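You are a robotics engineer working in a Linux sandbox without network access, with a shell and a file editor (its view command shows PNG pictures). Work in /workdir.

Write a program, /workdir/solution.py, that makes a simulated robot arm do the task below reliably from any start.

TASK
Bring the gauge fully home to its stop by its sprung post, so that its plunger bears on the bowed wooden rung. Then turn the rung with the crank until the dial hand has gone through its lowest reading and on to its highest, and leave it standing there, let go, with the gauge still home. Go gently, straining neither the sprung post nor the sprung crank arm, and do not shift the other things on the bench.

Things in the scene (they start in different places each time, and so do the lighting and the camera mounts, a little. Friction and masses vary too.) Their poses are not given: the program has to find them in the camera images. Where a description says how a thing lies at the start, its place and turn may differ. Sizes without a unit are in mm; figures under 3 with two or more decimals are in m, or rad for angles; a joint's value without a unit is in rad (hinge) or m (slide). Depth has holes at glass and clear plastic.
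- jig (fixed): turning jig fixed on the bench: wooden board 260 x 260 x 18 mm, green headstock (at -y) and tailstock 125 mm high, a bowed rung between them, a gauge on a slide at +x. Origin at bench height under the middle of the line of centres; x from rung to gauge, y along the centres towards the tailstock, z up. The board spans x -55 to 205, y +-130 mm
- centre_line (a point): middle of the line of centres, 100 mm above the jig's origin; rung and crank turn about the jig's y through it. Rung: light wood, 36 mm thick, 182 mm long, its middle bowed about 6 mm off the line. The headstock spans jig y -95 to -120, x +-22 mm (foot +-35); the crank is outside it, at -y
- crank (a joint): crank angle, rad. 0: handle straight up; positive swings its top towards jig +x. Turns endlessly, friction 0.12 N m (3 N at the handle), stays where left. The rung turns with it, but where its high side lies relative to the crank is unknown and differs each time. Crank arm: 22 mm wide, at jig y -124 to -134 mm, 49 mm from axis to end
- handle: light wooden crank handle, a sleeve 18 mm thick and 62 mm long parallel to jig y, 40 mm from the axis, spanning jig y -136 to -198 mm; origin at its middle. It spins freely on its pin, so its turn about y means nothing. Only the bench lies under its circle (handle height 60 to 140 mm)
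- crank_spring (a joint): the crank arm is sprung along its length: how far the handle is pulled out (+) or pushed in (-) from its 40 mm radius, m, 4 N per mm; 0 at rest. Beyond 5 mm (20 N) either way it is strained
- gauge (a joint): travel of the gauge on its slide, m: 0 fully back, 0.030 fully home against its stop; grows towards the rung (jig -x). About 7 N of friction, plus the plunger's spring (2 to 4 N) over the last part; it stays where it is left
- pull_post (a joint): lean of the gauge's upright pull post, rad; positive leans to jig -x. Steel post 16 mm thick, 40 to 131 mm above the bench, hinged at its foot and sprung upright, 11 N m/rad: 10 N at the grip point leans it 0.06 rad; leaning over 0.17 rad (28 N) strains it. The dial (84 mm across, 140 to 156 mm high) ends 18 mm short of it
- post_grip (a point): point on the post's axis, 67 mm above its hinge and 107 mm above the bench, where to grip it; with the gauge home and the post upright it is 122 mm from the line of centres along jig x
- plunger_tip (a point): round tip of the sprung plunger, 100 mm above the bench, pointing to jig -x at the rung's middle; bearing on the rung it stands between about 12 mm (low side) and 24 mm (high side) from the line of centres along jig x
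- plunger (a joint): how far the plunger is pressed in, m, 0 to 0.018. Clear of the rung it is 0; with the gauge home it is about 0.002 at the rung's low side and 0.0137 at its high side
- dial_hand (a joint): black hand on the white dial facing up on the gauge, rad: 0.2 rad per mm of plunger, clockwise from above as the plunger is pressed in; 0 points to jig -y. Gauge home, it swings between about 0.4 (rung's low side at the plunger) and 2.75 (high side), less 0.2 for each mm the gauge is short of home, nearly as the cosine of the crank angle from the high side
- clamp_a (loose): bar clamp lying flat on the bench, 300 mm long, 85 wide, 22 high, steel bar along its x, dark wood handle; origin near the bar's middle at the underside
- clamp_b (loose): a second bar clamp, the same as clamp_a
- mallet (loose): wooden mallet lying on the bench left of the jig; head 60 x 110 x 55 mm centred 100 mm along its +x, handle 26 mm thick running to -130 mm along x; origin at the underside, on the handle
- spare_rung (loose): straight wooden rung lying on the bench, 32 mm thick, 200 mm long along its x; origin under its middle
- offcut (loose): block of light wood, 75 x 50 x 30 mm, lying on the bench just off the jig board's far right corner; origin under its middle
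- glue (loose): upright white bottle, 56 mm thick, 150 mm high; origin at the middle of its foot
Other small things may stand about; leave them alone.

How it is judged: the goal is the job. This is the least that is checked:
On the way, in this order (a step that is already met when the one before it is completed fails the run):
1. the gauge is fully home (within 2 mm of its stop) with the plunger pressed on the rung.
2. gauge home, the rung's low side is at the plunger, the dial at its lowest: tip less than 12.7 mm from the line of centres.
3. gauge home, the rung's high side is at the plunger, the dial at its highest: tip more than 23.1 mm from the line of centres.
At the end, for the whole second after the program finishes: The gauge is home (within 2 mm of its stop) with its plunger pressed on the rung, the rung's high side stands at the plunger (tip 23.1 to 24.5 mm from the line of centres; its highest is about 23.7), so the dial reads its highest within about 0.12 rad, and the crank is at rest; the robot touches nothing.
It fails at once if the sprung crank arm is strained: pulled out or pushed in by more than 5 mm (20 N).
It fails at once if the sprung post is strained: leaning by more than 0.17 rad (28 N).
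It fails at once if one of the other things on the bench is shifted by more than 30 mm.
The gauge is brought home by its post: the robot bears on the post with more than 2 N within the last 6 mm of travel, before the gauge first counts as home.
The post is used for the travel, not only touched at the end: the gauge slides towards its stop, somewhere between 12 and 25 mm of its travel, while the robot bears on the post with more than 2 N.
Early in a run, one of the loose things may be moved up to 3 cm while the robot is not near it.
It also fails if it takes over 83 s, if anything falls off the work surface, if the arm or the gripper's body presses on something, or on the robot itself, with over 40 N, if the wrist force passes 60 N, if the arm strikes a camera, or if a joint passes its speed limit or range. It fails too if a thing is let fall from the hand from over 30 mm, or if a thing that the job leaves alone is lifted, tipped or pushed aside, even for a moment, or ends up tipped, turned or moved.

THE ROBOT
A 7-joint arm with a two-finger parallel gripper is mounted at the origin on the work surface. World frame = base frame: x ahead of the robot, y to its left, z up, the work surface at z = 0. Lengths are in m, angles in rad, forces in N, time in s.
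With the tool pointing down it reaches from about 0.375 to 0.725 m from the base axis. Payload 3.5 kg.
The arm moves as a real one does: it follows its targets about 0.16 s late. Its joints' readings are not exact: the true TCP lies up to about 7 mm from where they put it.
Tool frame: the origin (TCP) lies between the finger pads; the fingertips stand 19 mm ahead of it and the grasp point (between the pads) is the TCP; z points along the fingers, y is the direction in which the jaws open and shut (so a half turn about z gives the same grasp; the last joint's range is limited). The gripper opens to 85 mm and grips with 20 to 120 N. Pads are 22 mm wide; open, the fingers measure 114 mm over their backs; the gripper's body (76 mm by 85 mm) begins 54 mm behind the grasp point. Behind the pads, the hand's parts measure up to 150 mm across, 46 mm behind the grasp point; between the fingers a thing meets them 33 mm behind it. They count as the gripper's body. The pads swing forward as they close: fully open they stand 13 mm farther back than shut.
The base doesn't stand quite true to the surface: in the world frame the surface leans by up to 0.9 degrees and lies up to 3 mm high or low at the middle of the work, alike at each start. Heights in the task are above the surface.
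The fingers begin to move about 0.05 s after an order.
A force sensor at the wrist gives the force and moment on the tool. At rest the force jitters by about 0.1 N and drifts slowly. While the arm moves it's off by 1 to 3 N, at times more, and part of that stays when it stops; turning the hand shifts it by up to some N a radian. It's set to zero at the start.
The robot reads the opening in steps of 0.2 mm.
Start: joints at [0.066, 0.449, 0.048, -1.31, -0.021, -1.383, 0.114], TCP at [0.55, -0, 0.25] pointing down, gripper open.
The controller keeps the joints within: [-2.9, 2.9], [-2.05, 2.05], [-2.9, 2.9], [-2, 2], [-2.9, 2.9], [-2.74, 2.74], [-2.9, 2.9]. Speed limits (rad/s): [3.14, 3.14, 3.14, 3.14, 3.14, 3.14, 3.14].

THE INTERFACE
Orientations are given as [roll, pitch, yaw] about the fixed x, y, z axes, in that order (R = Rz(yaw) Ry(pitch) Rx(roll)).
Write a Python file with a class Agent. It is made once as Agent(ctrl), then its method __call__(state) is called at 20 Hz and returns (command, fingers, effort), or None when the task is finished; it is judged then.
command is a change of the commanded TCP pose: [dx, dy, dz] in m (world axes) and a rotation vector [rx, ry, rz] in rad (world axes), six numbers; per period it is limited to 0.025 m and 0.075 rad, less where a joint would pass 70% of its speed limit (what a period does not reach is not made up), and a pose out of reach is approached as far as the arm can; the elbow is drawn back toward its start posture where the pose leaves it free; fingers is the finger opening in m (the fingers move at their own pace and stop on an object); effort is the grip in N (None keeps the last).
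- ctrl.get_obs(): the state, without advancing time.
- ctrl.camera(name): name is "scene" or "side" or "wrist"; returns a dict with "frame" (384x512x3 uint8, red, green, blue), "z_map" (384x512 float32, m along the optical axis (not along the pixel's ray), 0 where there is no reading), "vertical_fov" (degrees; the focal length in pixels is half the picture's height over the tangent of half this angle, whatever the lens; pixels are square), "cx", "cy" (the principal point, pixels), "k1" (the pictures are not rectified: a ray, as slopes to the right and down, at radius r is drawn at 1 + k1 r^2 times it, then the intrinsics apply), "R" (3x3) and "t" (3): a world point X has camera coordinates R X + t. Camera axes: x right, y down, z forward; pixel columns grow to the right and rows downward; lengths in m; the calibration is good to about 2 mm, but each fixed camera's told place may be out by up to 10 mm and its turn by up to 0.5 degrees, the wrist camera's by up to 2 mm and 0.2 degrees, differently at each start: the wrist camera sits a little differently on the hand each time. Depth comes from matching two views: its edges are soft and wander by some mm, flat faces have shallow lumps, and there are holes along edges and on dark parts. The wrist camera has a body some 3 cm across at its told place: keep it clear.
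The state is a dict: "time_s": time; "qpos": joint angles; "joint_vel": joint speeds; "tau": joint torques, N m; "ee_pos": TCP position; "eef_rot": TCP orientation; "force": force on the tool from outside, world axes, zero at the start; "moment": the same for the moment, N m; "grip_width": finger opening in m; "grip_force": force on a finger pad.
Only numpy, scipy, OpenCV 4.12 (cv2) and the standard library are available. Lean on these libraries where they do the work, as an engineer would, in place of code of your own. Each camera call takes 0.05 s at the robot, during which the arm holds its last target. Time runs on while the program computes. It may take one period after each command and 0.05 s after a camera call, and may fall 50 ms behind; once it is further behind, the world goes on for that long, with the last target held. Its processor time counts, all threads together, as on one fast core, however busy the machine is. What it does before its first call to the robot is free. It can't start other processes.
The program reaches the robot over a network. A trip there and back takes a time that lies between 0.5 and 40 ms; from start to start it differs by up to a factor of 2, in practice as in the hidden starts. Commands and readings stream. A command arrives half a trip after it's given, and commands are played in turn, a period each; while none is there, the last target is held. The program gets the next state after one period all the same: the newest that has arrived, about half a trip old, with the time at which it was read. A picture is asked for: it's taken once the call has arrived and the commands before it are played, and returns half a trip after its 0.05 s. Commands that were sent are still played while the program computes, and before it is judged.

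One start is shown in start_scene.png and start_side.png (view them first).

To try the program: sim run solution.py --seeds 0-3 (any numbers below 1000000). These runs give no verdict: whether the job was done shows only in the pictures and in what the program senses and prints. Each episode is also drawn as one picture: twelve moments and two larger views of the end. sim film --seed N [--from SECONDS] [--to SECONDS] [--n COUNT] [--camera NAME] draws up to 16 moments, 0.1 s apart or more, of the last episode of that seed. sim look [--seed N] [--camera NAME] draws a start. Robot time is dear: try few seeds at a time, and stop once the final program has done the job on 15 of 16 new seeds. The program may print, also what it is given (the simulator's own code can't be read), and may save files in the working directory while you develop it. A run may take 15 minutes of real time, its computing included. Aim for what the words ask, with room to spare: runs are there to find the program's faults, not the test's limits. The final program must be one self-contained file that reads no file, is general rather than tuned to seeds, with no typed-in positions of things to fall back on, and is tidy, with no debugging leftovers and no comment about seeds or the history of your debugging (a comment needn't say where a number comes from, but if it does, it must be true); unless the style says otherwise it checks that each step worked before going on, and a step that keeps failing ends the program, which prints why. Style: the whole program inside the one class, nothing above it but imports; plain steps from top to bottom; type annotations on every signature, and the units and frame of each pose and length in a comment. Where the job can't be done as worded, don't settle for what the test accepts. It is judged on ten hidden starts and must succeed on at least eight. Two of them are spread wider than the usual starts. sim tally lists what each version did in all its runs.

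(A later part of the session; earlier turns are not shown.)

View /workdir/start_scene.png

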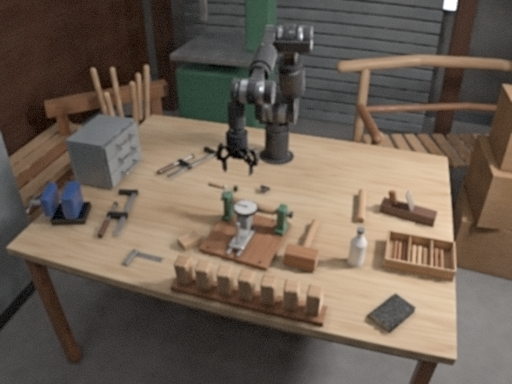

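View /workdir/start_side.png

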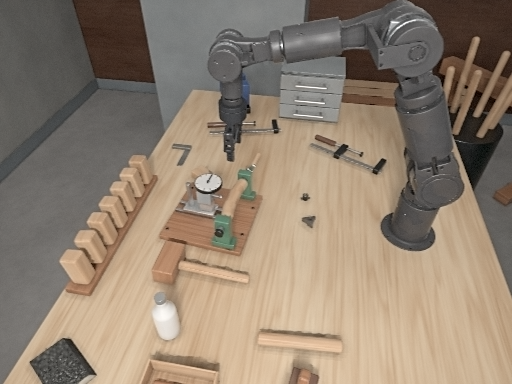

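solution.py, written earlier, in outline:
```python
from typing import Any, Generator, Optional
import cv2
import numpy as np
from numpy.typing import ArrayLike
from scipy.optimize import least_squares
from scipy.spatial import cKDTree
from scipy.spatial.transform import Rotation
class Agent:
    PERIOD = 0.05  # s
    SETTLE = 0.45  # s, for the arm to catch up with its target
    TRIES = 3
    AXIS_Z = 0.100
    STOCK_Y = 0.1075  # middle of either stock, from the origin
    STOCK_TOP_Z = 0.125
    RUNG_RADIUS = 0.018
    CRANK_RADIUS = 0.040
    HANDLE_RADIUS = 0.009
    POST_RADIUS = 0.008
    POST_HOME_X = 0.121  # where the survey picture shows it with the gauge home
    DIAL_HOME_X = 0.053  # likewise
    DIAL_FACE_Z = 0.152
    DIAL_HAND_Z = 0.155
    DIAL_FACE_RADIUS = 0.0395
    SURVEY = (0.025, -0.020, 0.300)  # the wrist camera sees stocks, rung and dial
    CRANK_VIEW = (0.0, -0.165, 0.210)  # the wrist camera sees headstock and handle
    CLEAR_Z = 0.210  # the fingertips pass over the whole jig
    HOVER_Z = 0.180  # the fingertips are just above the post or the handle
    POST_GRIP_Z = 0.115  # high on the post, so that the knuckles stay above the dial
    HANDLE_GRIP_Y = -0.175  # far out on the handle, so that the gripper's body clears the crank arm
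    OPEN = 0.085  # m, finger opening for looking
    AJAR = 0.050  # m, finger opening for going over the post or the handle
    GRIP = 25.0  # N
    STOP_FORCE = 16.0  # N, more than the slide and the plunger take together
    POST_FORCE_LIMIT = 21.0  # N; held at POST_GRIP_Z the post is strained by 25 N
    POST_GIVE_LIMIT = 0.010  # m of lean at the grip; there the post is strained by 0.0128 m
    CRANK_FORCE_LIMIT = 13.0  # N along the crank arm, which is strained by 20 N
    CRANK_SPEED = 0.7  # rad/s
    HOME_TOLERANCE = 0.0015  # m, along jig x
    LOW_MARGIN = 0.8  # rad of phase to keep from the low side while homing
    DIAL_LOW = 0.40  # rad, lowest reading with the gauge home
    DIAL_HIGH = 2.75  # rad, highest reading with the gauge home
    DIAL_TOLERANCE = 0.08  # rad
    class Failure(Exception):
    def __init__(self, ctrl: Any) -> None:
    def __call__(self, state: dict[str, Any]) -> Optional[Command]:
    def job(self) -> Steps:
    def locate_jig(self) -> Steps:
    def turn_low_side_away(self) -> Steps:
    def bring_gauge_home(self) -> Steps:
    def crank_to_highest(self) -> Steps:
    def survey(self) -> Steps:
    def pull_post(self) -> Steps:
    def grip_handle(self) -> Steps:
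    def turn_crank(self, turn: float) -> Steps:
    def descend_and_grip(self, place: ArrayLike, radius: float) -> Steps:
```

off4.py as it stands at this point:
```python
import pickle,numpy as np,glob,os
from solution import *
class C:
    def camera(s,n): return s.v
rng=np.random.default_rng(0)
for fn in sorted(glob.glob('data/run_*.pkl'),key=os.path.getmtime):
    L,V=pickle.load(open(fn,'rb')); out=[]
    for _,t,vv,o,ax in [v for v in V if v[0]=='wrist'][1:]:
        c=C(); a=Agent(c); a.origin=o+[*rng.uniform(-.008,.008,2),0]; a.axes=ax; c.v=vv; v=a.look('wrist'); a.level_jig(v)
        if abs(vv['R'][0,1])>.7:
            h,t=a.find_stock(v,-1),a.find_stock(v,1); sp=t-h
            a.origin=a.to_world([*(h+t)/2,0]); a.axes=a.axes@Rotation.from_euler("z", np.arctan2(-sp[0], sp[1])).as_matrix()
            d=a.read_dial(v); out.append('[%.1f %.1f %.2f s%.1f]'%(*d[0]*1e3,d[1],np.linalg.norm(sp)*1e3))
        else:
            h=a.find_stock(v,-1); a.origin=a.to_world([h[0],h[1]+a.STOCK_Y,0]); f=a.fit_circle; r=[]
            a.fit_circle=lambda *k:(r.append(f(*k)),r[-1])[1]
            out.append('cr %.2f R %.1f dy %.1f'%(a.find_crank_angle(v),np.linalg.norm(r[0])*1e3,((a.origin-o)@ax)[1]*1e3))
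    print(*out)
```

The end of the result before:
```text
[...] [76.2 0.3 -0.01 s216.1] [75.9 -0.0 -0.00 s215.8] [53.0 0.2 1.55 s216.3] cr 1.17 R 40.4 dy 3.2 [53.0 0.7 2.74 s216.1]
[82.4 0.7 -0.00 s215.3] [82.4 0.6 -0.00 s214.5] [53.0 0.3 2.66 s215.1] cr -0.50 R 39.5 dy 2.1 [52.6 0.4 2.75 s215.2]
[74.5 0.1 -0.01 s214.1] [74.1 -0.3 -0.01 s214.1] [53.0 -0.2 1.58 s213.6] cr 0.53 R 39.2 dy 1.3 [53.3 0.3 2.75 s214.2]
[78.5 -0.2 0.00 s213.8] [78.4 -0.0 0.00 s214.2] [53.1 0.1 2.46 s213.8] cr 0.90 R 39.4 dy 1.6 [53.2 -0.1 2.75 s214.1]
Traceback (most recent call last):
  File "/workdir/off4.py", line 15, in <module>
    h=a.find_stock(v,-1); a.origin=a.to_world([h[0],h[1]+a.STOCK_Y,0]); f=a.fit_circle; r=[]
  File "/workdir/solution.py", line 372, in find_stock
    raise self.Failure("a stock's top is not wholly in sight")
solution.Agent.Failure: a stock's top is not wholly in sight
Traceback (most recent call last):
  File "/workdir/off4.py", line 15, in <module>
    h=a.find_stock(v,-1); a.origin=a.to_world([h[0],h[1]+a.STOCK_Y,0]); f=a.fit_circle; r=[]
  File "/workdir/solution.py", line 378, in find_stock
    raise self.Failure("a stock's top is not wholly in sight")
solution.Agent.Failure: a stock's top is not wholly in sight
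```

```bash
cd /workdir; cat > off5.py <<'E'
import pickle,numpy as np,glob,os
from solution import *
class C:
    def camera(s,n): return s.v
ims=[]
for fn in sorted(glob.glob('data/run_*.pkl'),key=os.path.getmtime):
    L,V=pickle.load(open(fn,'rb'))
    for _,t,vv,o,ax in [v for v in V if v[0]=='wrist'][1:]:
        c=C(); a=Agent(c); a.origin=o; a.axes=ax; c.v=vv; v=a.look('wrist'); a.level_jig(v)
        if abs(vv['R'][0,1])<.7:
            P=a.to_jig(v['points']); m=(np.abs(P-[0,-.1075,.125])<[.045,.035,.004]).all(1)
            print(fn,round(t,1),m.sum(),np.round(np.percentile(P[m,:2],[3,97],axis=0).T.ravel()*1e3,1))
            if '19736' in fn: ims.append(vv['frame'][...,::-1])
cv2.imwrite('pics/a.png',np.hstack(ims))
E
python3 off5.py
```

View /workdir/pics/a.png

```text
data/run_6842_47689.pkl 16.4 1891 [ -40.1   16.3 -140.1  -98.9]
data/run_6840_53887.pkl 16.1 1586 [ -19.5   18.2 -131.4  -95.5]
data/run_10127_49100.pkl 17.3 1858 [ -19.    38.9 -139.9  -95.7]
data/run_10125_49779.pkl 17.9 1732 [ -18.2   18.2 -131.6  -96.9]
data/run_10130_43709.pkl 18.1 1760 [ -20.5   16.  -131.9  -97.5]
data/run_10129_50607.pkl 18.2 1828 [ -18.1   31.2 -132.4  -98. ]
data/run_19736_52590.pkl 3.6 1842 [ -17.3   20.5 -131.2  -96.2]
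data/run_19736_52590.pkl 11.9 941 [  -6.3   18.6 -120.3  -97.5]
data/run_19736_52590.pkl 17.0 1588 [ -18.6   18.3 -116.7  -94.9]
data/run_19736_52590.pkl 44.0 1965 [ -17.9   37.9 -138.3  -96.3]
data/run_21907_51321.pkl 15.4 1738 [ -17.    20.1 -132.8  -97.9]
data/run_21907_51321.pkl 38.5 1575 [ -16.1   20.  -131.9  -97.5]
```

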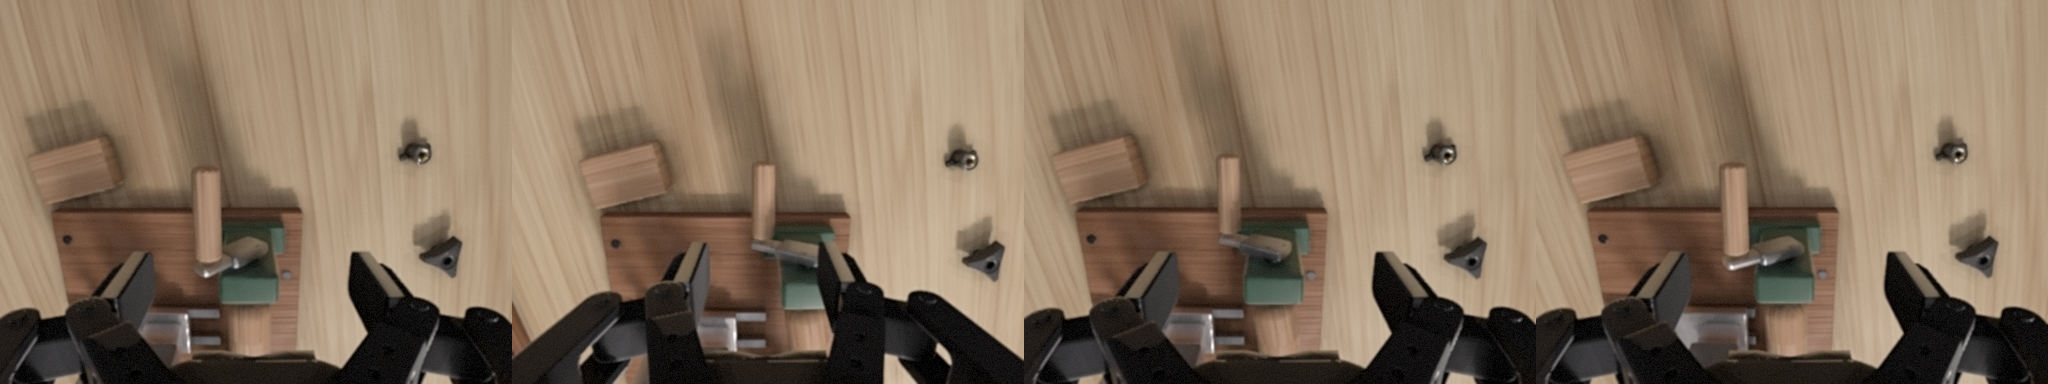

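```bash
cd /workdir; sed -i "s/^        c=C(); a=Agent(c); a.origin=o+/        if '19736' in fn and 11<t<13: continue\n&/" off4.py; python3 off4.py | tail -3; sim run solution.py --seeds 106; cat solution.py; awk 'length>120' solution.py
```

```text
[77.1 0.2 -0.00 s215.3] cr 0.75 R 39.2 dy 3.1 [76.7 -0.0 -0.00 s214.8] cr 2.08 R 39.7 dy 3.9 [76.8 0.3 -0.01 s214.8] [76.9 -0.5 0.00 s214.9] [53.1 -0.3 1.02 s214.8] cr 1.03 R 39.5 dy 3.2 [53.1 0.3 2.75 s215.4]
[74.6 -0.3 -0.02 s214.9] [75.2 0.1 -0.03 s215.0] [53.8 -0.1 2.41 s215.2] cr -0.45 R 39.5 dy 1.0 [53.7 -0.4 2.49 s214.9] cr -0.35 R 39.3 dy 1.3 [53.5 -0.6 2.69 s215.1]
[80.4 0.2 -0.00 s215.4] [80.1 -0.1 -0.00 s215.4] [53.0 0.2 2.68 s215.3]
seed 106: ran (38.32 s, 0.12 s of it while the program computed)
  peaks (forces smoothed over 0.04 s; joint_speed as a share of its limit): {'wrist_N': 15.97, 'joint_speed': 0.31}
  printed:
    Gauge home after a pull of 16 N; the dial reads 2.68 rad
    Done: the dial went down to 0.35 rad and stands at 2.76 rad, with the gauge home
seed 106 drawn, picture: /workdir/pics/film_30_106.png
1 run
from typing import Any, Generator, Optional

import cv2
import numpy as np
from numpy.typing import ArrayLike
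from scipy.optimize import least_squares
from scipy.spatial import cKDTree
from scipy.spatial.transform import Rotation


class Agent:
    """Pulls the gauge home by its post, then cranks the rung past the dial's lowest reading to its highest.

    Units are m, rad, N and s throughout. "World" is the robot's base frame. "Jig" has its origin on the
    bench under the middle of the line of centres, x towards the gauge, y towards the tailstock, z up.
    The crank angle is 0 with the handle up and grows towards jig +x. The rung's "phase" grows with the
    crank angle and is 0 with the high side at the plunger.
    """

    Command = tuple[np.ndarray, float, float]  # TCP step (m and rad, world), finger opening (m), grip (N)
    Steps = Generator[Command, None, Any]

    PERIOD = 0.05  # s
    SETTLE = 0.45  # s, for the arm to catch up with its target
    TRIES = 3

    # The jig's build (m, jig).
    AXIS_Z = 0.100
    STOCK_Y = 0.1075  # middle of either stock, from the origin
    STOCK_TOP_Z = 0.125
    RUNG_RADIUS = 0.018
    CRANK_RADIUS = 0.040
    HANDLE_RADIUS = 0.009
    POST_RADIUS = 0.008
    POST_HOME_X = 0.121  # where the survey picture shows it with the gauge home
    DIAL_HOME_X = 0.053  # likewise
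    DIAL_FACE_Z = 0.152
    DIAL_HAND_Z = 0.155
    DIAL_FACE_RADIUS = 0.0395

    # TCP places (m, jig).
    SURVEY = (0.025, -0.020, 0.300)  # the wrist camera sees stocks, rung and dial
    CRANK_VIEW = (0.0, -0.165, 0.210)  # the wrist camera sees headstock and handle
    CLEAR_Z = 0.210  # the fingertips pass over the whole jig
    HOVER_Z = 0.180  # the fingertips are just above the post or the handle
    POST_GRIP_Z = 0.115  # high on the post, so that the knuckles stay above the dial
    HANDLE_GRIP_Y = -0.175  # far out on the handle, so that the gripper's body clears the crank arm

    OPEN = 0.085  # m, finger opening for looking
    AJAR = 0.050  # m, finger opening for going over the post or the handle
    GRIP = 25.0  # N
    STOP_FORCE = 16.0  # N, more than the slide and the plunger take together
    POST_FORCE_LIMIT = 21.0  # N; held at POST_GRIP_Z the post is strained by 25 N
    POST_GIVE_LIMIT = 0.010  # m of lean at the grip; there the post is strained by 0.0128 m
    CRANK_FORCE_LIMIT = 13.0  # N along the crank arm, which is strained by 20 N
    CRANK_SPEED = 0.7  # rad/s
    HOME_TOLERANCE = 0.0015  # m, along jig x
    LOW_MARGIN = 0.8  # rad of phase to keep from the low side while homing
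    DIAL_LOW = 0.40  # rad, lowest reading with the gauge home
    DIAL_HIGH = 2.75  # rad, highest reading with the gauge home
    DIAL_TOLERANCE = 0.08  # rad

    class Failure(Exception):
        """A step did not work."""

    def __init__(self, ctrl: Any) -> None:
        self.ctrl = ctrl
        self.state: dict[str, Any] = {}
        self.opening = self.OPEN  # m, as last ordered
        self.force_zero = np.zeros(3)  # N, world: the force reading just before the last grip
        self.origin = np.zeros(3)  # m, world: the jig's origin
        self.axes = np.eye(3)  # columns: the jig's axes in the world
        self.crank = 0.0  # rad, the ordered crank angle while the handle is gripped
        self.phase = 0.0  # rad, the rung's phase
        self.gauge_home = False
        self.rays: dict[str, np.ndarray] = {}  # per camera: each pixel's ray at unit depth, camera frame
        self.steps = self.job()

    def __call__(self, state: dict[str, Any]) -> Optional[Command]:
        self.state = state
        return next(self.steps, None)

    # ---------------------------------------------------------------- the job

    def job(self) -> Steps:
        """Runs the steps in turn. Each one checks its result, and is tried again if it fails."""
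        for step in (self.locate_jig, self.turn_low_side_away, self.bring_gauge_home, self.crank_to_highest):
            for _ in range(self.TRIES):
                try:
                    yield from step()
                    break
                except self.Failure as failure:
                    print(f"{step.__name__}: {failure}")
                    yield from self.let_go()
            else:
                print(f"Giving up: {step.__name__} failed {self.TRIES} times")
                return

    def locate_jig(self) -> Steps:
        """Step 1: finds the jig, and the way the rung is bowed."""
        self.find_jig_roughly()
        self.phase = self.find_rung_phase((yield from self.survey()))

    def turn_low_side_away(self) -> Steps:
        """Step 2: the lowest reading is to come after homing, so the low side must not face the plunger yet."""
        from_low = self.wrap(self.phase - np.pi)  # rad
        if abs(from_low) > self.LOW_MARGIN:
            return
        yield from self.grip_handle()
        yield from self.turn_crank(np.copysign(self.LOW_MARGIN + 0.5, from_low) - from_low)
        yield from self.let_go()
        self.phase = self.find_rung_phase((yield from self.survey()))
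        if abs(self.wrap(self.phase - np.pi)) <= self.LOW_MARGIN:
            raise self.Failure("the rung's low side still faces the plunger")

    def bring_gauge_home(self) -> Steps:
        """Step 3: pulls the gauge against its stop by the post."""
        short, _ = self.read_gauge((yield from self.survey()))
        self.opening = self.AJAR
        yield from self.move([self.POST_HOME_X + short, 0.0, self.HOVER_Z], self.tool_down(0.0))
        yield from self.descend_and_grip([self.POST_HOME_X + short, 0.0, self.POST_GRIP_Z], self.POST_RADIUS)
        pull = yield from self.pull_post()
        yield from self.let_go()
        short, reading = self.read_gauge((yield from self.survey()))
        if short > self.HOME_TOLERANCE or reading < self.DIAL_LOW / 2:
            raise self.Failure(f"pulled with {pull:.0f} N, but the gauge is {short * 1000:.1f} mm short of home "
                               f"and the dial reads {reading:.2f} rad")
        self.gauge_home = True
        print(f"Gauge home after a pull of {pull:.0f} N; the dial reads {reading:.2f} rad")

    def crank_to_highest(self) -> Steps:
        """Step 4: cranks the shorter way to the low side and on to the high side, and leaves it there."""
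        if not self.gauge_home:
            yield from self.bring_gauge_home()
        yield from self.grip_handle()
        self.phase = self.wrap(self.phase)
        high = np.copysign(2 * np.pi, self.phase)  # rad, the phase at which to stop
        # Pause before the high side, and let the dial's swing so far say exactly where it is.
        swing = yield from self.turn_crank(high - np.copysign(0.6, high) - self.phase)
        self.phase += self.fit_phase_error(swing)
        yield from self.turn_crank(high - self.phase)
        yield from self.let_go()
        short, reading = self.read_gauge((yield from self.survey()))
        # The dial can only read this high with the high side at the plunger and the gauge within 0.4 mm of home.
        if reading < self.DIAL_HIGH - self.DIAL_TOLERANCE:
            self.gauge_home = short < 0.0005
            raise self.Failure(f"the dial stands at {reading:.2f} rad, the gauge {short * 1000:.1f} mm short of home")
        lowest = f"{swing[:, 1].min():.2f} rad" if len(swing) else "a reading not seen"
        print(f"Done: the dial went down to {lowest} and stands at {reading:.2f} rad, with the gauge home")

    # ---------------------------------------------------------------- handling

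    def survey(self) -> Steps:
        """Looks down on the jig, refines its pose, and returns the wrist picture."""
        self.opening = self.OPEN
        yield from self.move(self.SURVEY, self.tool_down(0.0))
        view = self.look("wrist")
        self.level_jig(view)
        head, tail = self.find_stock(view, -1), self.find_stock(view, 1)  # m, jig
        span = tail - head
        if abs(np.linalg.norm(span) - 2 * self.STOCK_Y) > 0.008:
            raise self.Failure("the stocks seen are the wrong distance apart")
        self.origin = self.to_world([*(head + tail) / 2, 0.0])
        self.axes = self.axes @ Rotation.from_euler("z", np.arctan2(-span[0], span[1])).as_matrix()
        return view

    def pull_post(self) -> Steps:
        """Pulls the gripped post until the gauge stops, then eases off. Returns the last pull (N)."""
        # Slow down as the pull nears the stop force, and give way across the slide.
        for _ in range(round(10.0 / self.PERIOD)):
            force = self.force()
            pull = force[0]  # N
            past_home = self.POST_HOME_X - self.tcp()[0]  # m, taken up by the post's lean
            at_stop = pull > self.STOP_FORCE and past_home > 0.002
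            if at_stop or np.linalg.norm(force) > self.POST_FORCE_LIMIT or past_home > self.POST_GIVE_LIMIT:
                break
            speed = np.clip(0.0012 * (self.STOP_FORCE + 1.0 - pull), 0.002, 0.012)  # m/s
            yield self.step(np.array([-speed, *self.give_way(force)[1:]]) * self.PERIOD)
        yield from self.hold(0.3)
        # Take the load off the post before the fingers open.
        for _ in range(round(2.5 / self.PERIOD)):
            force = self.force()
            if force[0] < 3.0:
                break
            speed = min(0.001 * force[0], 0.010)  # m/s
            yield self.step(np.array([speed, *self.give_way(force)[1:]]) * self.PERIOD)
        return pull

    def grip_handle(self) -> Steps:
        """Finds the crank handle and grips it from above, jaws across it."""
        self.opening = self.OPEN
        yield from self.move(self.CRANK_VIEW, self.tool_down(-np.pi / 2))
        view = self.look("wrist")
        # The arm's error differs from pose to pose, so the jig is located afresh from here.
        self.level_jig(view)
        head = self.find_stock(view, -1)  # m, jig
        self.origin = self.to_world([head[0], head[1] + self.STOCK_Y, 0.0])
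        self.crank = self.find_crank_angle(view)
        grip = self.handle_place(self.crank)  # m, jig
        self.opening = self.AJAR
        yield from self.move([*grip[:2], self.HOVER_Z], self.tool_down(-np.pi / 2))
        yield from self.descend_and_grip(grip, self.HANDLE_RADIUS)

    def turn_crank(self, turn: float) -> Steps:
        """Carries the gripped handle round by `turn` (rad). Returns rows of (phase, dial reading), in rad."""
        swing = []
        left, speed, ticks = abs(turn), 0.0, 0  # rad, rad/s, periods
        while left > 1e-6:
            force, angle = self.force(), self.crank_angle()
            radial = np.array([np.sin(angle), 0.0, np.cos(angle)])  # along the crank arm, jig axes
            if abs(force @ radial) > self.CRANK_FORCE_LIMIT or np.linalg.norm(force) > 1.5 * self.CRANK_FORCE_LIMIT:
                raise self.Failure(f"the crank binds, with {np.linalg.norm(force):.0f} N")
            if self.state["grip_width"] < self.HANDLE_RADIUS:
                raise self.Failure("the handle has slipped from the fingers")

            # Giving way along the crank arm and along the handle moves the circle onto the true axis.
            shift = self.give_way(radial * (force @ radial) + [0.0, force[1], 0.0]) * self.PERIOD  # m, jig axes
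            self.origin = self.to_world(shift)
            speed = min(self.CRANK_SPEED, speed + 1.5 * self.PERIOD, np.sqrt(2.0 * left))
            advance = np.copysign(min(speed * self.PERIOD, left), turn)  # rad
            yield self.step(self.handle_place(self.crank + advance) - self.handle_place(self.crank) + shift)
            self.crank += advance
            self.phase += advance
            left -= abs(advance)

            # The wrist camera cannot see the dial from here; the side camera can.
            ticks += 1
            dial = self.read_dial(self.ctrl.camera("side")) if ticks % 7 == 0 else None
            if dial is not None:
                swing.append((self.phase + self.crank_angle() - self.crank, dial[1]))
        yield from self.hold(0.3)
        return np.array(swing).reshape(-1, 2)

    def descend_and_grip(self, place: ArrayLike, radius: float) -> Steps:
        """Lowers the TCP to `place` (m, jig) and grips a round bar of `radius` (m) there."""
        yield from self.move(place, self.tool_rotation(), speed=0.08, force_limit=10.0)
        self.force_zero = self.state["force"].copy()
        # Close slowly over the last part, giving way to whichever pad touches first.
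        while self.opening > 2 * radius - 0.006:
            self.opening -= 0.004 if self.opening > 2 * radius + 0.014 else 0.001
            yield self.step(self.give_way(self.force()) * self.PERIOD)
        self.opening = 0.0
        for _ in range(round(0.3 / self.PERIOD)):
            yield self.step(self.give_way(self.force()) * self.PERIOD)
        width = self.state["grip_width"]  # m
        if abs(width - 2 * radius) > 0.004:
            raise self.Failure(f"the fingers closed to {width * 1000:.0f} mm instead of {radius * 2000:.0f} mm")

    def let_go(self) -> Steps:
        """Opens the fingers and lifts the hand straight up, clear of the jig."""
        self.opening = max(self.opening, self.AJAR)
        yield from self.hold(0.6)
        x, y, z = self.tcp()  # m, jig
        yield from self.move([x, y, max(z, self.CLEAR_Z)], self.tool_rotation(), force_limit=np.inf)

    # ---------------------------------------------------------------- motion

    def move(self, place: ArrayLike, rotation: Rotation, speed: float = 0.15, force_limit: float = 20.0) -> Steps:
        """Moves the TCP in a line to `place` (m, jig) and `rotation` (world) at a mean `speed` (m/s), and settles.

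        Fails if the wrist force changes by more than `force_limit` (N) on the way.
        """
        shift = self.to_world(place) - self.state["ee_pos"]  # m, world
        turn = (rotation * self.tool_rotation().inv()).as_rotvec()  # rad, world
        duration = max(np.linalg.norm(shift) / speed, np.linalg.norm(turn) / 0.8, 0.3)  # s
        progress = (1 - np.cos(np.linspace(0, np.pi, int(duration / self.PERIOD) + 2))) / 2
        force_before = self.state["force"].copy()
        for share in [*np.diff(progress), *np.zeros(round(self.SETTLE / self.PERIOD))]:
            if np.linalg.norm(self.state["force"] - force_before) > force_limit:
                raise self.Failure("the hand ran into something")
            yield np.concatenate([shift, turn]) * share, self.opening, self.GRIP

    def hold(self, duration: float) -> Steps:
        """Keeps the target for `duration` (s)."""
        for _ in range(round(duration / self.PERIOD)):
            yield self.step(np.zeros(3))

    def step(self, shift: np.ndarray) -> Command:
        """The command that shifts the TCP's target by `shift` (m, jig axes)."""
        return np.concatenate([self.axes @ shift, np.zeros(3)]), self.opening, self.GRIP

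    @staticmethod
    def give_way(force: np.ndarray) -> np.ndarray:
        """The velocity (m/s) with which the hand yields to `force` (N), in the same axes."""
        return np.clip(0.0004 * force, -0.005, 0.005)

    def force(self) -> np.ndarray:
        """Force on the tool since just before the grip (N, jig axes)."""
        return (self.state["force"] - self.force_zero) @ self.axes

    def tcp(self) -> np.ndarray:
        """The TCP's place (m, jig)."""
        return self.to_jig(self.state["ee_pos"])

    def tool_rotation(self) -> Rotation:
        """The tool's orientation (world)."""
        return Rotation.from_euler("xyz", self.state["eef_rot"])

    def tool_down(self, yaw: float) -> Rotation:
        """The orientation (world) pointing down at the jig, turned by `yaw` (rad) from jaws along jig y."""
        return Rotation.from_matrix(self.axes) * Rotation.from_euler("xyz", [np.pi, 0.0, yaw])

    def handle_place(self, angle: float) -> np.ndarray:
        """The grip point on the handle (m, jig) at a crank angle (rad)."""
        radius = self.CRANK_RADIUS
        return np.array([radius * np.sin(angle), self.HANDLE_GRIP_Y, self.AXIS_Z + radius * np.cos(angle)])

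    def crank_angle(self) -> float:
        """The angle (rad) of the gripped crank, counted in the same turn as the ordered angle."""
        x, _, z = self.tcp()  # m, jig
        return self.crank + self.wrap(np.arctan2(x, z - self.AXIS_Z) - self.crank)

    # ---------------------------------------------------------------- seeing

    def find_jig_roughly(self) -> None:
        """Sets the jig's pose to about 1 cm from its two green stocks and its white dial, in all cameras."""
        green, white = [], []  # x, y in m, world
        for name in ("scene", "side", "wrist"):
            view = self.look(name)
            points, colours = view["points"], view["colours"]
            on_bench = (points[:, 0] > 0.2) & (np.hypot(points[:, 0], points[:, 1]) < 0.9)
            stock_high = (points[:, 2] > 0.05) & (points[:, 2] < 0.145)
            dial_high = np.abs(points[:, 2] - self.DIAL_FACE_Z) < 0.015
            painted = (colours[:, 1] > 1.06 * colours[:, 0] + 2) & (colours[:, 1] > 1.03 * colours[:, 2])
            green.append(points[on_bench & stock_high & painted, :2])
            white.append(points[on_bench & dial_high & (colours.min(axis=1) > 90), :2])

        # The stocks are the two densest green patches that lie the right distance apart.
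        cells = np.unique(np.round(np.vstack(green) / 0.004), axis=0) * 0.004  # x, y in m, world
        if len(cells) < 20:
            raise self.Failure("no green stocks in sight")
        tree = cKDTree(cells)
        density = tree.query_ball_point(cells, 0.025, return_length=True)
        first = cells[tree.query_ball_point(cells[density.argmax()], 0.04)].mean(axis=0)
        spaced = np.abs(np.linalg.norm(cells - first, axis=1) - 2 * self.STOCK_Y) < 0.03
        if not spaced.any():
            raise self.Failure("only one green stock in sight")
        second = cells[tree.query_ball_point(cells[(density * spaced).argmax()], 0.04)].mean(axis=0)

        # Jig x points to the side on which the dial stands.
        middle, along = (first + second) / 2, (first - second) / np.linalg.norm(first - second)
        across = np.array([along[1], -along[0]])
        votes = [np.sum(np.linalg.norm(np.vstack(white) - middle - side * 0.075 * across, axis=1) < 0.04)
                 for side in (1, -1)]
        if votes[1] > votes[0]:
            across = -across
        self.origin = np.array([*middle, 0.0])
        self.axes = Rotation.from_euler("z", np.arctan2(across[1], across[0])).as_matrix()

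    def level_jig(self, view: dict[str, Any]) -> None:
        """Sets the jig frame down on the bench plane seen in a wrist picture."""
        points = self.to_jig(view["points"][::11])  # m, jig
        points = points[np.abs(points[:, 2]) < 0.03]
        if len(points) < 1000:
            raise self.Failure("the bench is not in sight")
        bench = points[np.abs(points[:, 2] - np.percentile(points[:, 2], 20)) < 0.007]
        for tolerance in (0.004, 0.002, 0.002):
            terms = np.column_stack([bench[:, :2], np.ones(len(bench))])
            plane = np.linalg.lstsq(terms, bench[:, 2], rcond=None)[0]
            bench = points[np.abs(points[:, 2] - points[:, :2] @ plane[:2] - plane[2]) < tolerance]
        self.origin = self.to_world([0.0, 0.0, plane[2]])
        self.axes = self.axes @ Rotation.from_rotvec([plane[1], -plane[0], 0.0]).as_matrix()

    def find_stock(self, view: dict[str, Any], side: int) -> np.ndarray:
        """The middle (x, y in m, jig) of the top of the headstock (side -1) or tailstock (side 1)."""
        points = self.to_jig(view["points"])  # m, jig
        near = np.abs(points - [0.0, side * self.STOCK_Y, self.STOCK_TOP_Z]) < [0.045, 0.035, 0.004]
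        wood = view["colours"][:, 1] < 0.92 * view["colours"][:, 0]
        level = points[near.all(axis=1), :2]
        top = points[near.all(axis=1) & ~wood, :2]
        # Glare can wash the paint out, so the outline is taken from height alone, in a window that fits the top.
        for _ in range(4):
            if len(top) < 200:
                raise self.Failure("a stock is not where it was expected")
            top = level[(np.abs(level - top.mean(axis=0)) < [0.026, 0.015]).all(axis=1)]
        low, high = np.percentile(top, [3, 97], axis=0)
        if abs(high[0] - low[0] - 0.038) > 0.007:
            raise self.Failure("a stock's top is not wholly in sight")
        # Seen aslant, the top's soft edges lean towards the camera.
        sight = self.to_jig(-view["R"].T @ view["t"]) - [*(low + high) / 2, self.STOCK_TOP_Z]  # m, jig axes
        return (low + high) / 2 - 0.0035 * sight[:2] / sight[2]

    def find_rung_phase(self, view: dict[str, Any]) -> float:
        """The rung's phase (rad, -pi to pi), from where its middle lies off the line of centres."""
        points = self.to_jig(view["points"]) - [0.0, 0.0, self.AXIS_Z]  # m, jig axes, from the rung's middle
        section = points[(np.abs(points) < [0.028, 0.025, 0.028]).all(axis=1) & (points[:, 2] > -0.005)][:, [0, 2]]
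        if len(section) < 200:
            raise self.Failure("the rung is not in sight")
        bow = self.fit_circle(section, np.zeros(2), self.RUNG_RADIUS)  # x, z in m, from the line of centres
        if not 0.003 < np.linalg.norm(bow) < 0.009:
            raise self.Failure("the rung's bow cannot be made out")
        return self.wrap(np.arctan2(bow[0], bow[1]) - np.pi / 2)

    def find_crank_angle(self, view: dict[str, Any]) -> float:
        """The crank angle (rad), from the handle's upper surface in a wrist picture."""
        points = self.to_jig(view["points"]) - [0.0, -0.170, self.AXIS_Z]  # m, jig axes, from the crank's axis
        section = points[(np.abs(points) < [0.055, 0.020, 0.055]).all(axis=1)][:, [0, 2]]
        angles = np.linspace(-np.pi, np.pi, 126)
        centres = self.CRANK_RADIUS * np.column_stack([np.sin(angles), np.cos(angles)])
        votes = cKDTree(section).query_ball_point(centres + [0.0, 0.007], 0.006, return_length=True)
        if votes.max() < 100:
            raise self.Failure("the handle is not in sight")
        guess = centres[votes.argmax()]
        upper = (np.linalg.norm(section - guess, axis=1) < 0.014) & (section[:, 1] > guess[1])
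        centre = self.fit_circle(section[upper], guess, self.HANDLE_RADIUS)  # x, z in m, from the axis
        if abs(np.linalg.norm(centre) - self.CRANK_RADIUS) > 0.003:
            raise self.Failure("the handle seen does not lie on the crank's circle")
        return float(np.arctan2(centre[0], centre[1]))

    def read_gauge(self, view: dict[str, Any]) -> tuple[float, float]:
        """How far the gauge is short of home (m) and the dial's reading (rad), from a survey picture."""
        dial = self.read_dial(view)
        if dial is None:
            raise self.Failure("the wrist camera cannot read the dial")
        return dial[0][0] - self.DIAL_HOME_X, dial[1]

    def read_dial(self, view: dict[str, Any]) -> Optional[tuple[np.ndarray, float]]:
        """The dial's middle (x, y in m, jig) and its reading (rad), from any camera's picture."""
        # The face is the white disc in a plan view at its height; wood is as bright but lacks blue.
        red, _, blue = cv2.split(view["frame"].astype(np.float32))
        cell = 0.001  # m
        xs, ys = self.DIAL_HOME_X + cell * np.arange(-85, 101), cell * np.arange(-100, 101)  # m, jig
        grid = np.stack(np.meshgrid(xs, ys, [self.DIAL_FACE_Z], indexing="ij"), axis=-1)[:, :, 0]
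        plan = self.sample(view, np.maximum(3 * blue - 2 * red, 0), grid)
        radius = cell * np.hypot(*np.mgrid[-44:45, -44:45])  # m, from the disc's middle
        disc = np.clip((self.DIAL_FACE_RADIUS - radius) / cell + 0.5, 0, 1) - 0.5 * (radius < 0.043)
        match = cv2.matchTemplate(plan, disc.astype(np.float32), cv2.TM_CCORR)
        if match.max() <= 0:
            return None
        peak = np.argwhere(match > 0.97 * match.max())
        peak = np.average(peak, axis=0, weights=match[tuple(peak.T)] - 0.97 * match.max())
        middle = np.array([xs[44], ys[44]]) + cell * peak  # m, jig

        # The hand is the darkest spoke. It points to jig -y at 0 and goes clockwise from above.
        hub = np.array([*middle, self.DIAL_HAND_Z])  # m, jig
        readings = np.arange(-np.pi / 2, 1.5 * np.pi, 0.02)
        spokes = -np.column_stack([np.sin(readings), np.cos(readings), np.zeros_like(readings)])
        along = np.linspace(0.008, 0.030, 23)  # m, from the hub
        shade = self.sample(view, blue, hub + spokes[:, None] * along[:, None]).mean(axis=1)
        if shade.min() > 0.8 * np.median(shade):
            return None
        # A line through the hand's dark core gives its direction, even if the hub is a little off.
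        reading, spoke = readings[shade.argmin()], spokes[shade.argmin()]
        along, across = np.linspace(-0.004, 0.030, 35), np.linspace(-0.006, 0.006, 25)  # m, from the hub
        strip = self.sample(view, blue, hub + along[:, None, None] * spoke
                            + across[:, None] * np.cross(spoke, [0.0, 0.0, 1.0]))
        core = np.maximum((np.median(shade) + strip.min(axis=1, keepdims=True)) / 2 - strip, 1e-6)
        slope = np.polyfit(along, core @ across / core.sum(axis=1), 1)[0]
        return middle, float(reading + np.arctan(slope))

    def fit_phase_error(self, swing: np.ndarray) -> float:
        """What to add to the phase (rad) so that it fits rows of (phase, dial reading), both in rad."""
        amplitude = (self.DIAL_HIGH - self.DIAL_LOW) / 2  # rad

        def misfit(unknowns: np.ndarray) -> np.ndarray:
            phase = swing[:, 0] + unknowns[0]
            # A round tip on an eccentric round section follows a cosine with a small second harmonic.
            return unknowns[1] + amplitude * np.cos(phase) + 0.085 * np.cos(2 * phase) - swing[:, 1]

        if len(swing) >= 8:
            fit = least_squares(misfit, [0.0, self.DIAL_LOW + amplitude], loss="cauchy", f_scale=0.05)
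            if np.median(np.abs(fit.fun)) < 0.1:
                return float(fit.x[0])
        print("The side camera could not follow the dial; going by the rung's bow")
        return 0.0

    def look(self, name: str) -> dict[str, Any]:
        """A camera's picture, with "points" (m, world) and "colours" for the pixels that have a depth."""
        view = self.ctrl.camera(name)
        depth = view["z_map"]
        if name not in self.rays:
            pixels = np.indices(depth.shape)[::-1].reshape(2, -1).T.astype(np.float64)
            slopes = cv2.undistortPoints(pixels[:, None], *self.lens(view))[:, 0]
            self.rays[name] = np.column_stack([slopes, np.ones(len(slopes))]).reshape(*depth.shape, 3)
        seen = depth > 0
        points = (self.rays[name][seen] * depth[seen][:, None] - view["t"]) @ view["R"]
        return {**view, "points": points, "colours": view["frame"][seen].astype(np.float32)}

    def sample(self, view: dict[str, Any], image: np.ndarray, places: np.ndarray) -> np.ndarray:
        """The values of `image`, a channel of the view, at a grid of places (m, jig)."""
        points = self.to_world(places) @ view["R"].T + view["t"]  # m, camera
        slopes = points[..., :2] / points[..., 2:]
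        slopes *= 1 + view["k1"] * (slopes ** 2).sum(axis=-1, keepdims=True)
        pixels = slopes * self.lens(view)[0][0, 0] + [view["cx"], view["cy"]]
        return cv2.remap(image, pixels.astype(np.float32), None, cv2.INTER_LINEAR)

    @staticmethod
    def lens(view: dict[str, Any]) -> tuple[np.ndarray, np.ndarray]:
        """The camera matrix (pixels) and distortion terms, as OpenCV takes them."""
        focal = view["frame"].shape[0] / 2 / np.tan(np.radians(view["vertical_fov"]) / 2)
        matrix = np.array([[focal, 0.0, view["cx"]], [0.0, focal, view["cy"]], [0.0, 0.0, 1.0]])
        return matrix, np.array([view["k1"], 0.0, 0.0, 0.0])

    @staticmethod
    def fit_circle(points: np.ndarray, guess: np.ndarray, radius: float) -> np.ndarray:
        """The centre of the circle of `radius` through most of the points (all m, in the points' frame)."""
        def misfit(centre: np.ndarray) -> np.ndarray:
            return np.linalg.norm(points - centre, axis=1) - radius

        return least_squares(misfit, guess, loss="cauchy", f_scale=0.001, x_scale=0.001).x

    def to_world(self, places: ArrayLike) -> np.ndarray:
        """Places (m, jig) as places in the world (m)."""
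        return np.asarray(places) @ self.axes.T + self.origin

    def to_jig(self, places: np.ndarray) -> np.ndarray:
        """Places (m, world) as places in the jig frame (m)."""
        return (places - self.origin) @ self.axes

    @staticmethod
    def wrap(angle: float) -> float:
        """The same direction between -pi and pi (rad)."""
        return float((angle + np.pi) % (2 * np.pi) - np.pi)
```

```bash
cd /workdir; python3 - <<'E'
s=open('solution.py').read()
for a,b in [("short, _ = self.read_gauge((yield from self.survey()))\n","  # m along jig x\n"),
("short, reading = self.read_gauge((yield from self.survey()))\n","  # m along jig x, rad\n"),
('points, colours = view["points"], view["colours"]\n',"  # m, world; red, green, blue\n"),
("span = tail - head\n","  # m, jig axes\n"),
("level = points[near.all(axis=1), :2]\n","  # x, y in m, jig\n"),
("guess = centres[votes.argmax()]\n","  # x, z in m, from the axis\n"),
('- view["t"]) @ view["R"]\n',"  # m, world\n")]:
    assert a in s; s=s.replace(a,a[:-1]+b)
s=s.replace("        # The stocks are the two densest green patches that lie the right distance apart.","        # The stocks (x, y in m, world) are the two densest green patches that lie the right distance apart.")
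s=s.replace("""        for step in (self.locate_jig""","""        for stage in (self.locate_jig""").replace("yield from step()","yield from stage()").replace("{step.__name__}","{stage.__name__}")
open('solution.py','w').write(s)
E
sim run solution.py --seeds 200-215 | grep -v drawn
```

```text
seed 200: ran (38.82 s, 0.17 s of it while the program computed)
  peaks (forces smoothed over 0.04 s; joint_speed as a share of its limit): {'wrist_N': 16.89, 'joint_speed': 0.31}
  printed:
    Gauge home after a pull of 16 N; the dial reads 2.69 rad
    Done: the dial went down to 0.38 rad and stands at 2.75 rad, with the gauge home
seed 201: ran (38.13 s, 0.17 s of it while the program computed)
  peaks (forces smoothed over 0.04 s; joint_speed as a share of its limit): {'wrist_N': 16.08, 'joint_speed': 0.3}
  printed:
    Gauge home after a pull of 16 N; the dial reads 2.58 rad
    Done: the dial went down to 0.36 rad and stands at 2.75 rad, with the gauge home
seed 202: ran (37.09 s, 0.32 s of it while the program computed)
  peaks (forces smoothed over 0.04 s; joint_speed as a share of its limit): {'wrist_N': 16.59, 'joint_speed': 0.31}
  printed:
    Gauge home after a pull of 16 N; the dial reads 2.48 rad
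    Done: the dial went down to 0.39 rad and stands at 2.74 rad, with the gauge home
seed 203: ran (37.58 s, 0.27 s of it while the program computed)
  peaks (forces smoothed over 0.04 s; joint_speed as a share of its limit): {'wrist_N': 16.25, 'joint_speed': 0.3}
  printed:
    Gauge home after a pull of 16 N; the dial reads 2.66 rad
    Done: the dial went down to 0.41 rad and stands at 2.75 rad, with the gauge home
seed 204: ran (35.67 s, 0.09 s of it while the program computed)
  peaks (forces smoothed over 0.04 s; joint_speed as a share of its limit): {'wrist_N': 16.65, 'joint_speed': 0.31}
  printed:
    Gauge home after a pull of 16 N; the dial reads 1.12 rad
    Done: the dial went down to 0.38 rad and stands at 2.74 rad, with the gauge home
seed 205: ran (36.85 s, 0.46 s of it while the program computed)
  peaks (forces smoothed over 0.04 s; joint_speed as a share of its limit): {'wrist_N': 16.84, 'joint_speed': 0.31}
  printed:
    Gauge home after a pull of 16 N; the dial reads 2.10 rad
    Done: the dial went down to 0.38 rad and stands at 2.75 rad, with the gauge home
seed 206: ran (38.14 s, 0.2 s of it while the program computed)
  peaks (forces smoothed over 0.04 s; joint_speed as a share of its limit): {'wrist_N': 16.26, 'joint_speed': 0.31}
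  printed:
    Gauge home after a pull of 16 N; the dial reads 2.75 rad
    Done: the dial went down to 0.41 rad and stands at 2.75 rad, with the gauge home
seed 207: ran (36.43 s, 0.05 s of it while the program computed)
  peaks (forces smoothed over 0.04 s; joint_speed as a share of its limit): {'wrist_N': 16.5, 'joint_speed': 0.31}
  printed:
    Gauge home after a pull of 16 N; the dial reads 2.40 rad
    Done: the dial went down to 0.36 rad and stands at 2.75 rad, with the gauge home
seed 208: ran (35.06 s, 0.06 s of it while the program computed)
  peaks (forces smoothed over 0.04 s; joint_speed as a share of its limit): {'wrist_N': 16.54, 'joint_speed': 0.3}
  printed:
    Gauge home after a pull of 16 N; the dial reads 1.32 rad
    Done: the dial went down to 0.37 rad and stands at 2.75 rad, with the gauge home
seed 209: ran (37.78 s)
  peaks (forces smoothed over 0.04 s; joint_speed as a share of its limit): {'wrist_N': 16.85, 'joint_speed': 0.31}
  printed:
    Gauge home after a pull of 16 N; the dial reads 2.66 rad
    Done: the dial went down to 0.35 rad and stands at 2.75 rad, with the gauge home
seed 210: ran (37.21 s)
  peaks (forces smoothed over 0.04 s; joint_speed as a share of its limit): {'wrist_N': 17.3, 'joint_speed': 0.31}
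  printed:
    Gauge home after a pull of 16 N; the dial reads 2.08 rad
    Done: the dial went down to 0.41 rad and stands at 2.75 rad, with the gauge home
seed 211: ran (36.48 s)
  peaks (forces smoothed over 0.04 s; joint_speed as a share of its limit): {'wrist_N': 16.32, 'joint_speed': 0.31}
  printed:
    Gauge home after a pull of 16 N; the dial reads 2.44 rad
    Done: the dial went down to 0.30 rad and stands at 2.76 rad, with the gauge home
seed 212: ran (34.87 s)
  peaks (forces smoothed over 0.04 s; joint_speed as a share of its limit): {'wrist_N': 16.97, 'joint_speed': 0.31}
  printed:
    Gauge home after a pull of 16 N; the dial reads 1.40 rad
    Done: the dial went down to 0.40 rad and stands at 2.75 rad, with the gauge home
seed 213: ran (37.54 s)
  peaks (forces smoothed over 0.04 s; joint_speed as a share of its limit): {'wrist_N': 16.35, 'joint_speed': 0.3}
  printed:
    Gauge home after a pull of 16 N; the dial reads 2.58 rad
    Done: the dial went down to 0.36 rad and stands at 2.75 rad, with the gauge home
seed 214: ran (36.8 s)
  peaks (forces smoothed over 0.04 s; joint_speed as a share of its limit): {'wrist_N': 16.84, 'joint_speed': 0.31}
  printed:
    Gauge home after a pull of 16 N; the dial reads 2.47 rad
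    Done: the dial went down to 0.36 rad and stands at 2.75 rad, with the gauge home
seed 215: ran (36.43 s)
  peaks (forces smoothed over 0.04 s; joint_speed as a share of its limit): {'wrist_N': 16.18, 'joint_speed': 0.32}
  printed:
    Gauge home after a pull of 16 N; the dial reads 2.25 rad
    Done: the dial went down to 0.36 rad and stands at 2.75 rad, with the gauge home
16 run
```

```bash
cd /workdir; sim tally; sim film --seed 210 --from 5 --to 37 --n 12 --camera side; python3 - <<'E'
import cv2,glob,numpy as np
ims=[cv2.resize(cv2.imread(sorted(glob.glob(f'pics/film_*_{s}.png'))[0])[675:,:600],(400,300)) for s in range(200,216)]
cv2.imwrite('pics/ends.png',np.vstack([np.hstack(ims[i:i+4]) for i in range(0,16,4)]))
E
```

View /workdir/pics/ends.png

```text
version 1, cap.py: 6 runs, on seeds 0-5; peak wrist force 0 N, highest fall 0 mm, largest shift of a thing to be left alone 0 mm
version 2, cap2.py: 6 runs, on seeds 4-9; peak wrist force 1 N, highest fall 0 mm, largest shift of a thing to be left alone 0 mm
version 3, dev.py: 2 runs, on seeds 4-5; peak wrist force 17 N, highest fall 0 mm, largest shift of a thing to be left alone 0 mm
version 4, dev.py: 4 runs, on seeds 6-9; peak wrist force 17 N, highest fall 0 mm, largest shift of a thing to be left alone 0 mm
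version 5, fault.py: 1 runs, on seeds 0; peak wrist force 17 N, highest fall 0 mm, largest shift of a thing to be left alone 0 mm
version 6, fault2.py: 1 runs, on seeds 1; peak wrist force 11 N, highest fall 0 mm, largest shift of a thing to be left alone 0 mm
version 7, solution.py: 8 runs, on seeds 102-109; peak wrist force 17 N, highest fall 0 mm, largest shift of a thing to be left alone 0 mm
version 8, dev.py: 1 runs, on seeds 106; peak wrist force 16 N, highest fall 0 mm, largest shift of a thing to be left alone 0 mm
version 9, solution.py: 1 runs, on seeds 106; peak wrist force 16 N, highest fall 0 mm, largest shift of a thing to be left alone 0 mm
version 10, solution.py as it stands: 16 runs, on seeds 200-215; peak wrist force 17 N, highest fall 0 mm, largest shift of a thing to be left alone 0 mm
picture: /workdir/pics/part_0_210.png
```

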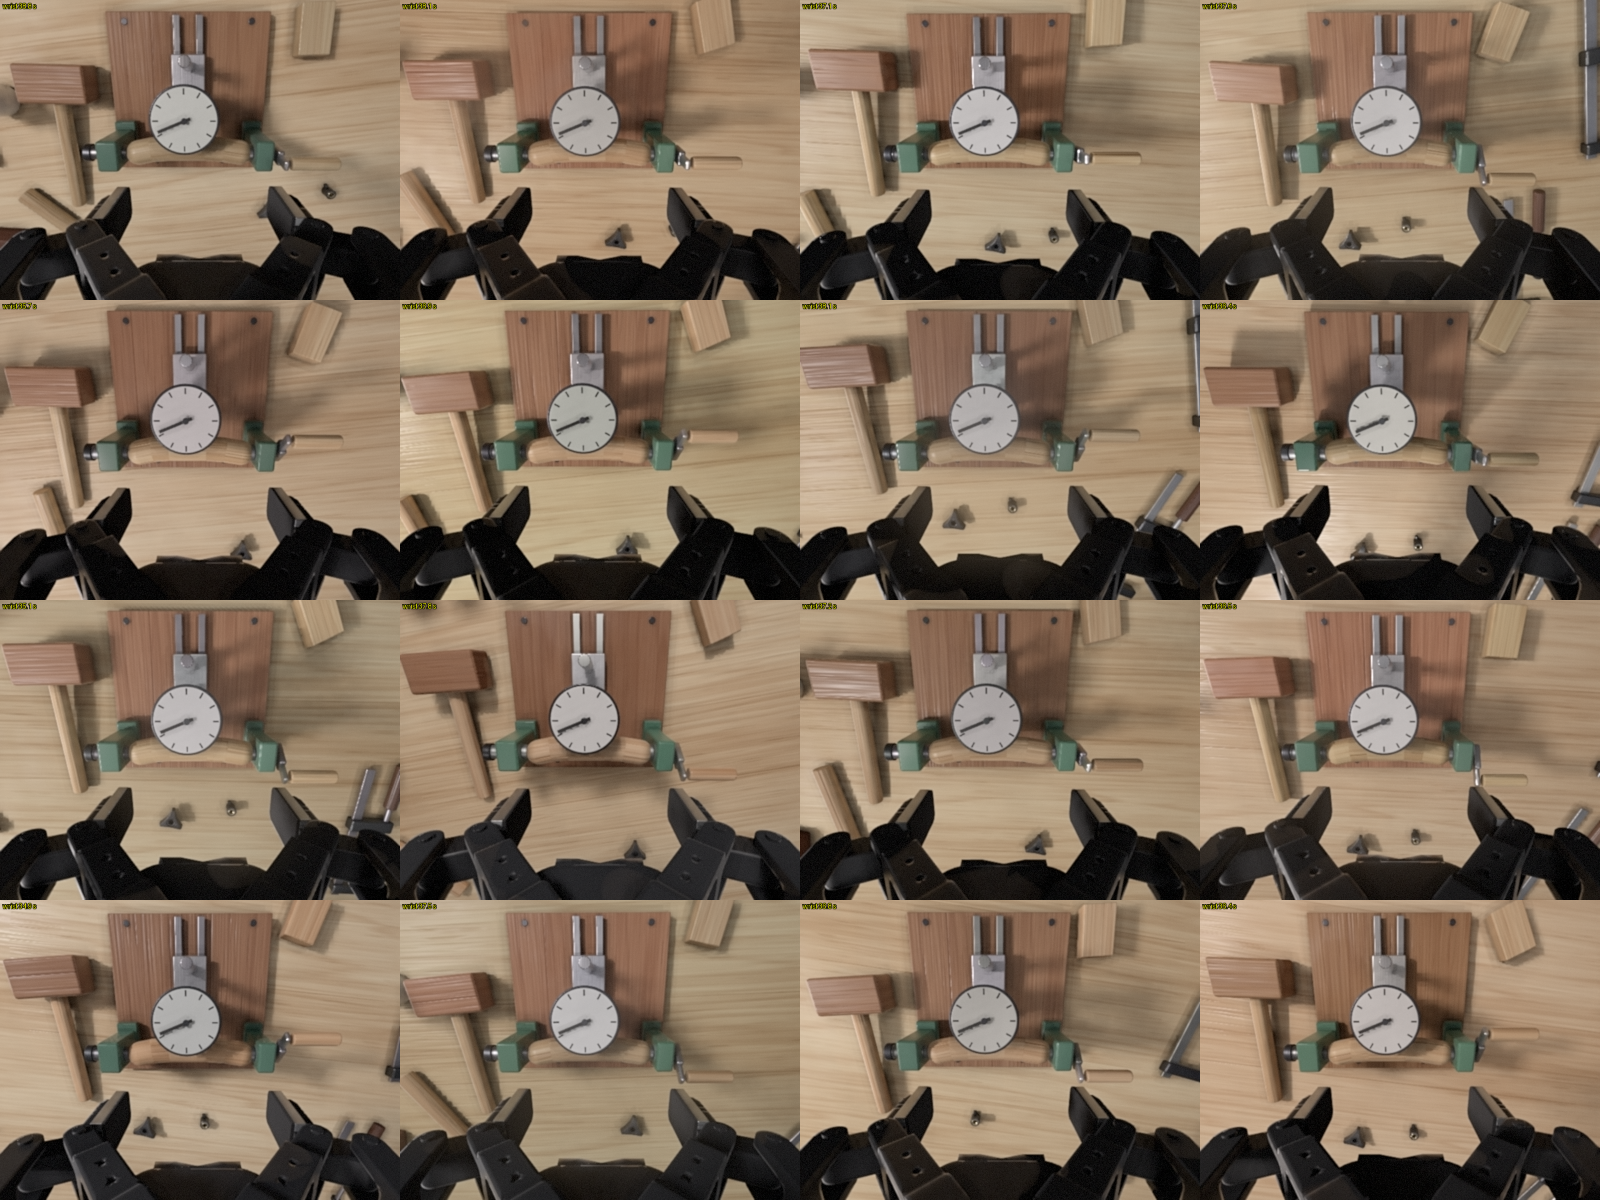

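View /workdir/pics/part_0_210.png

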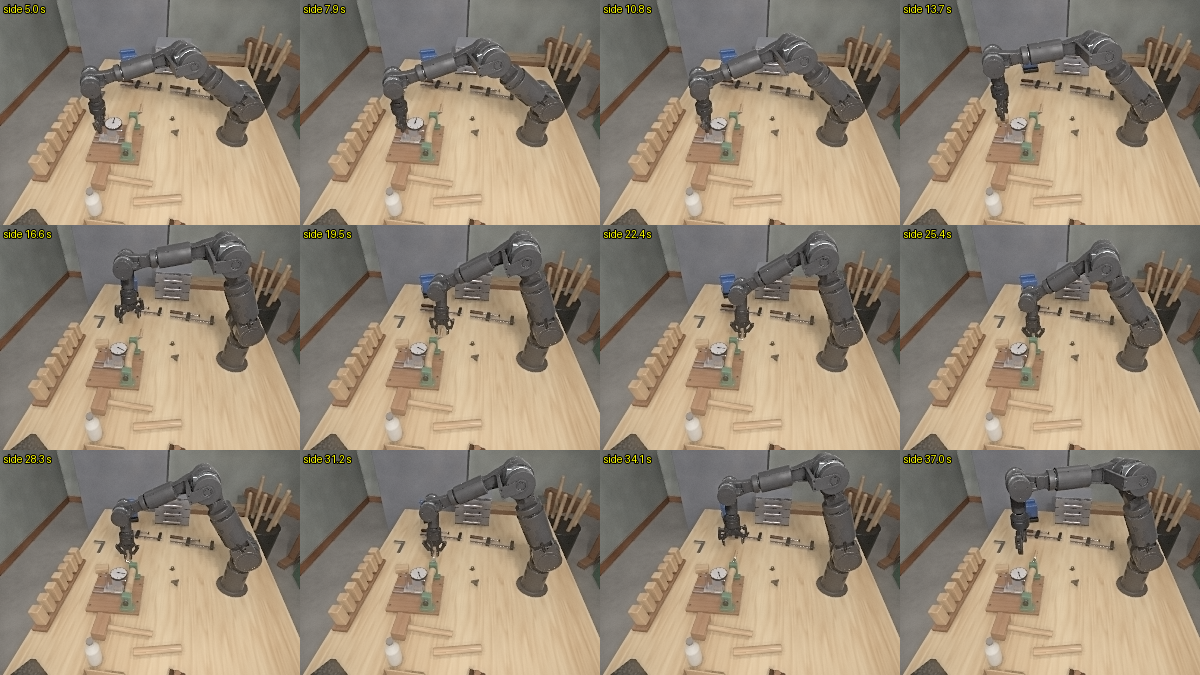

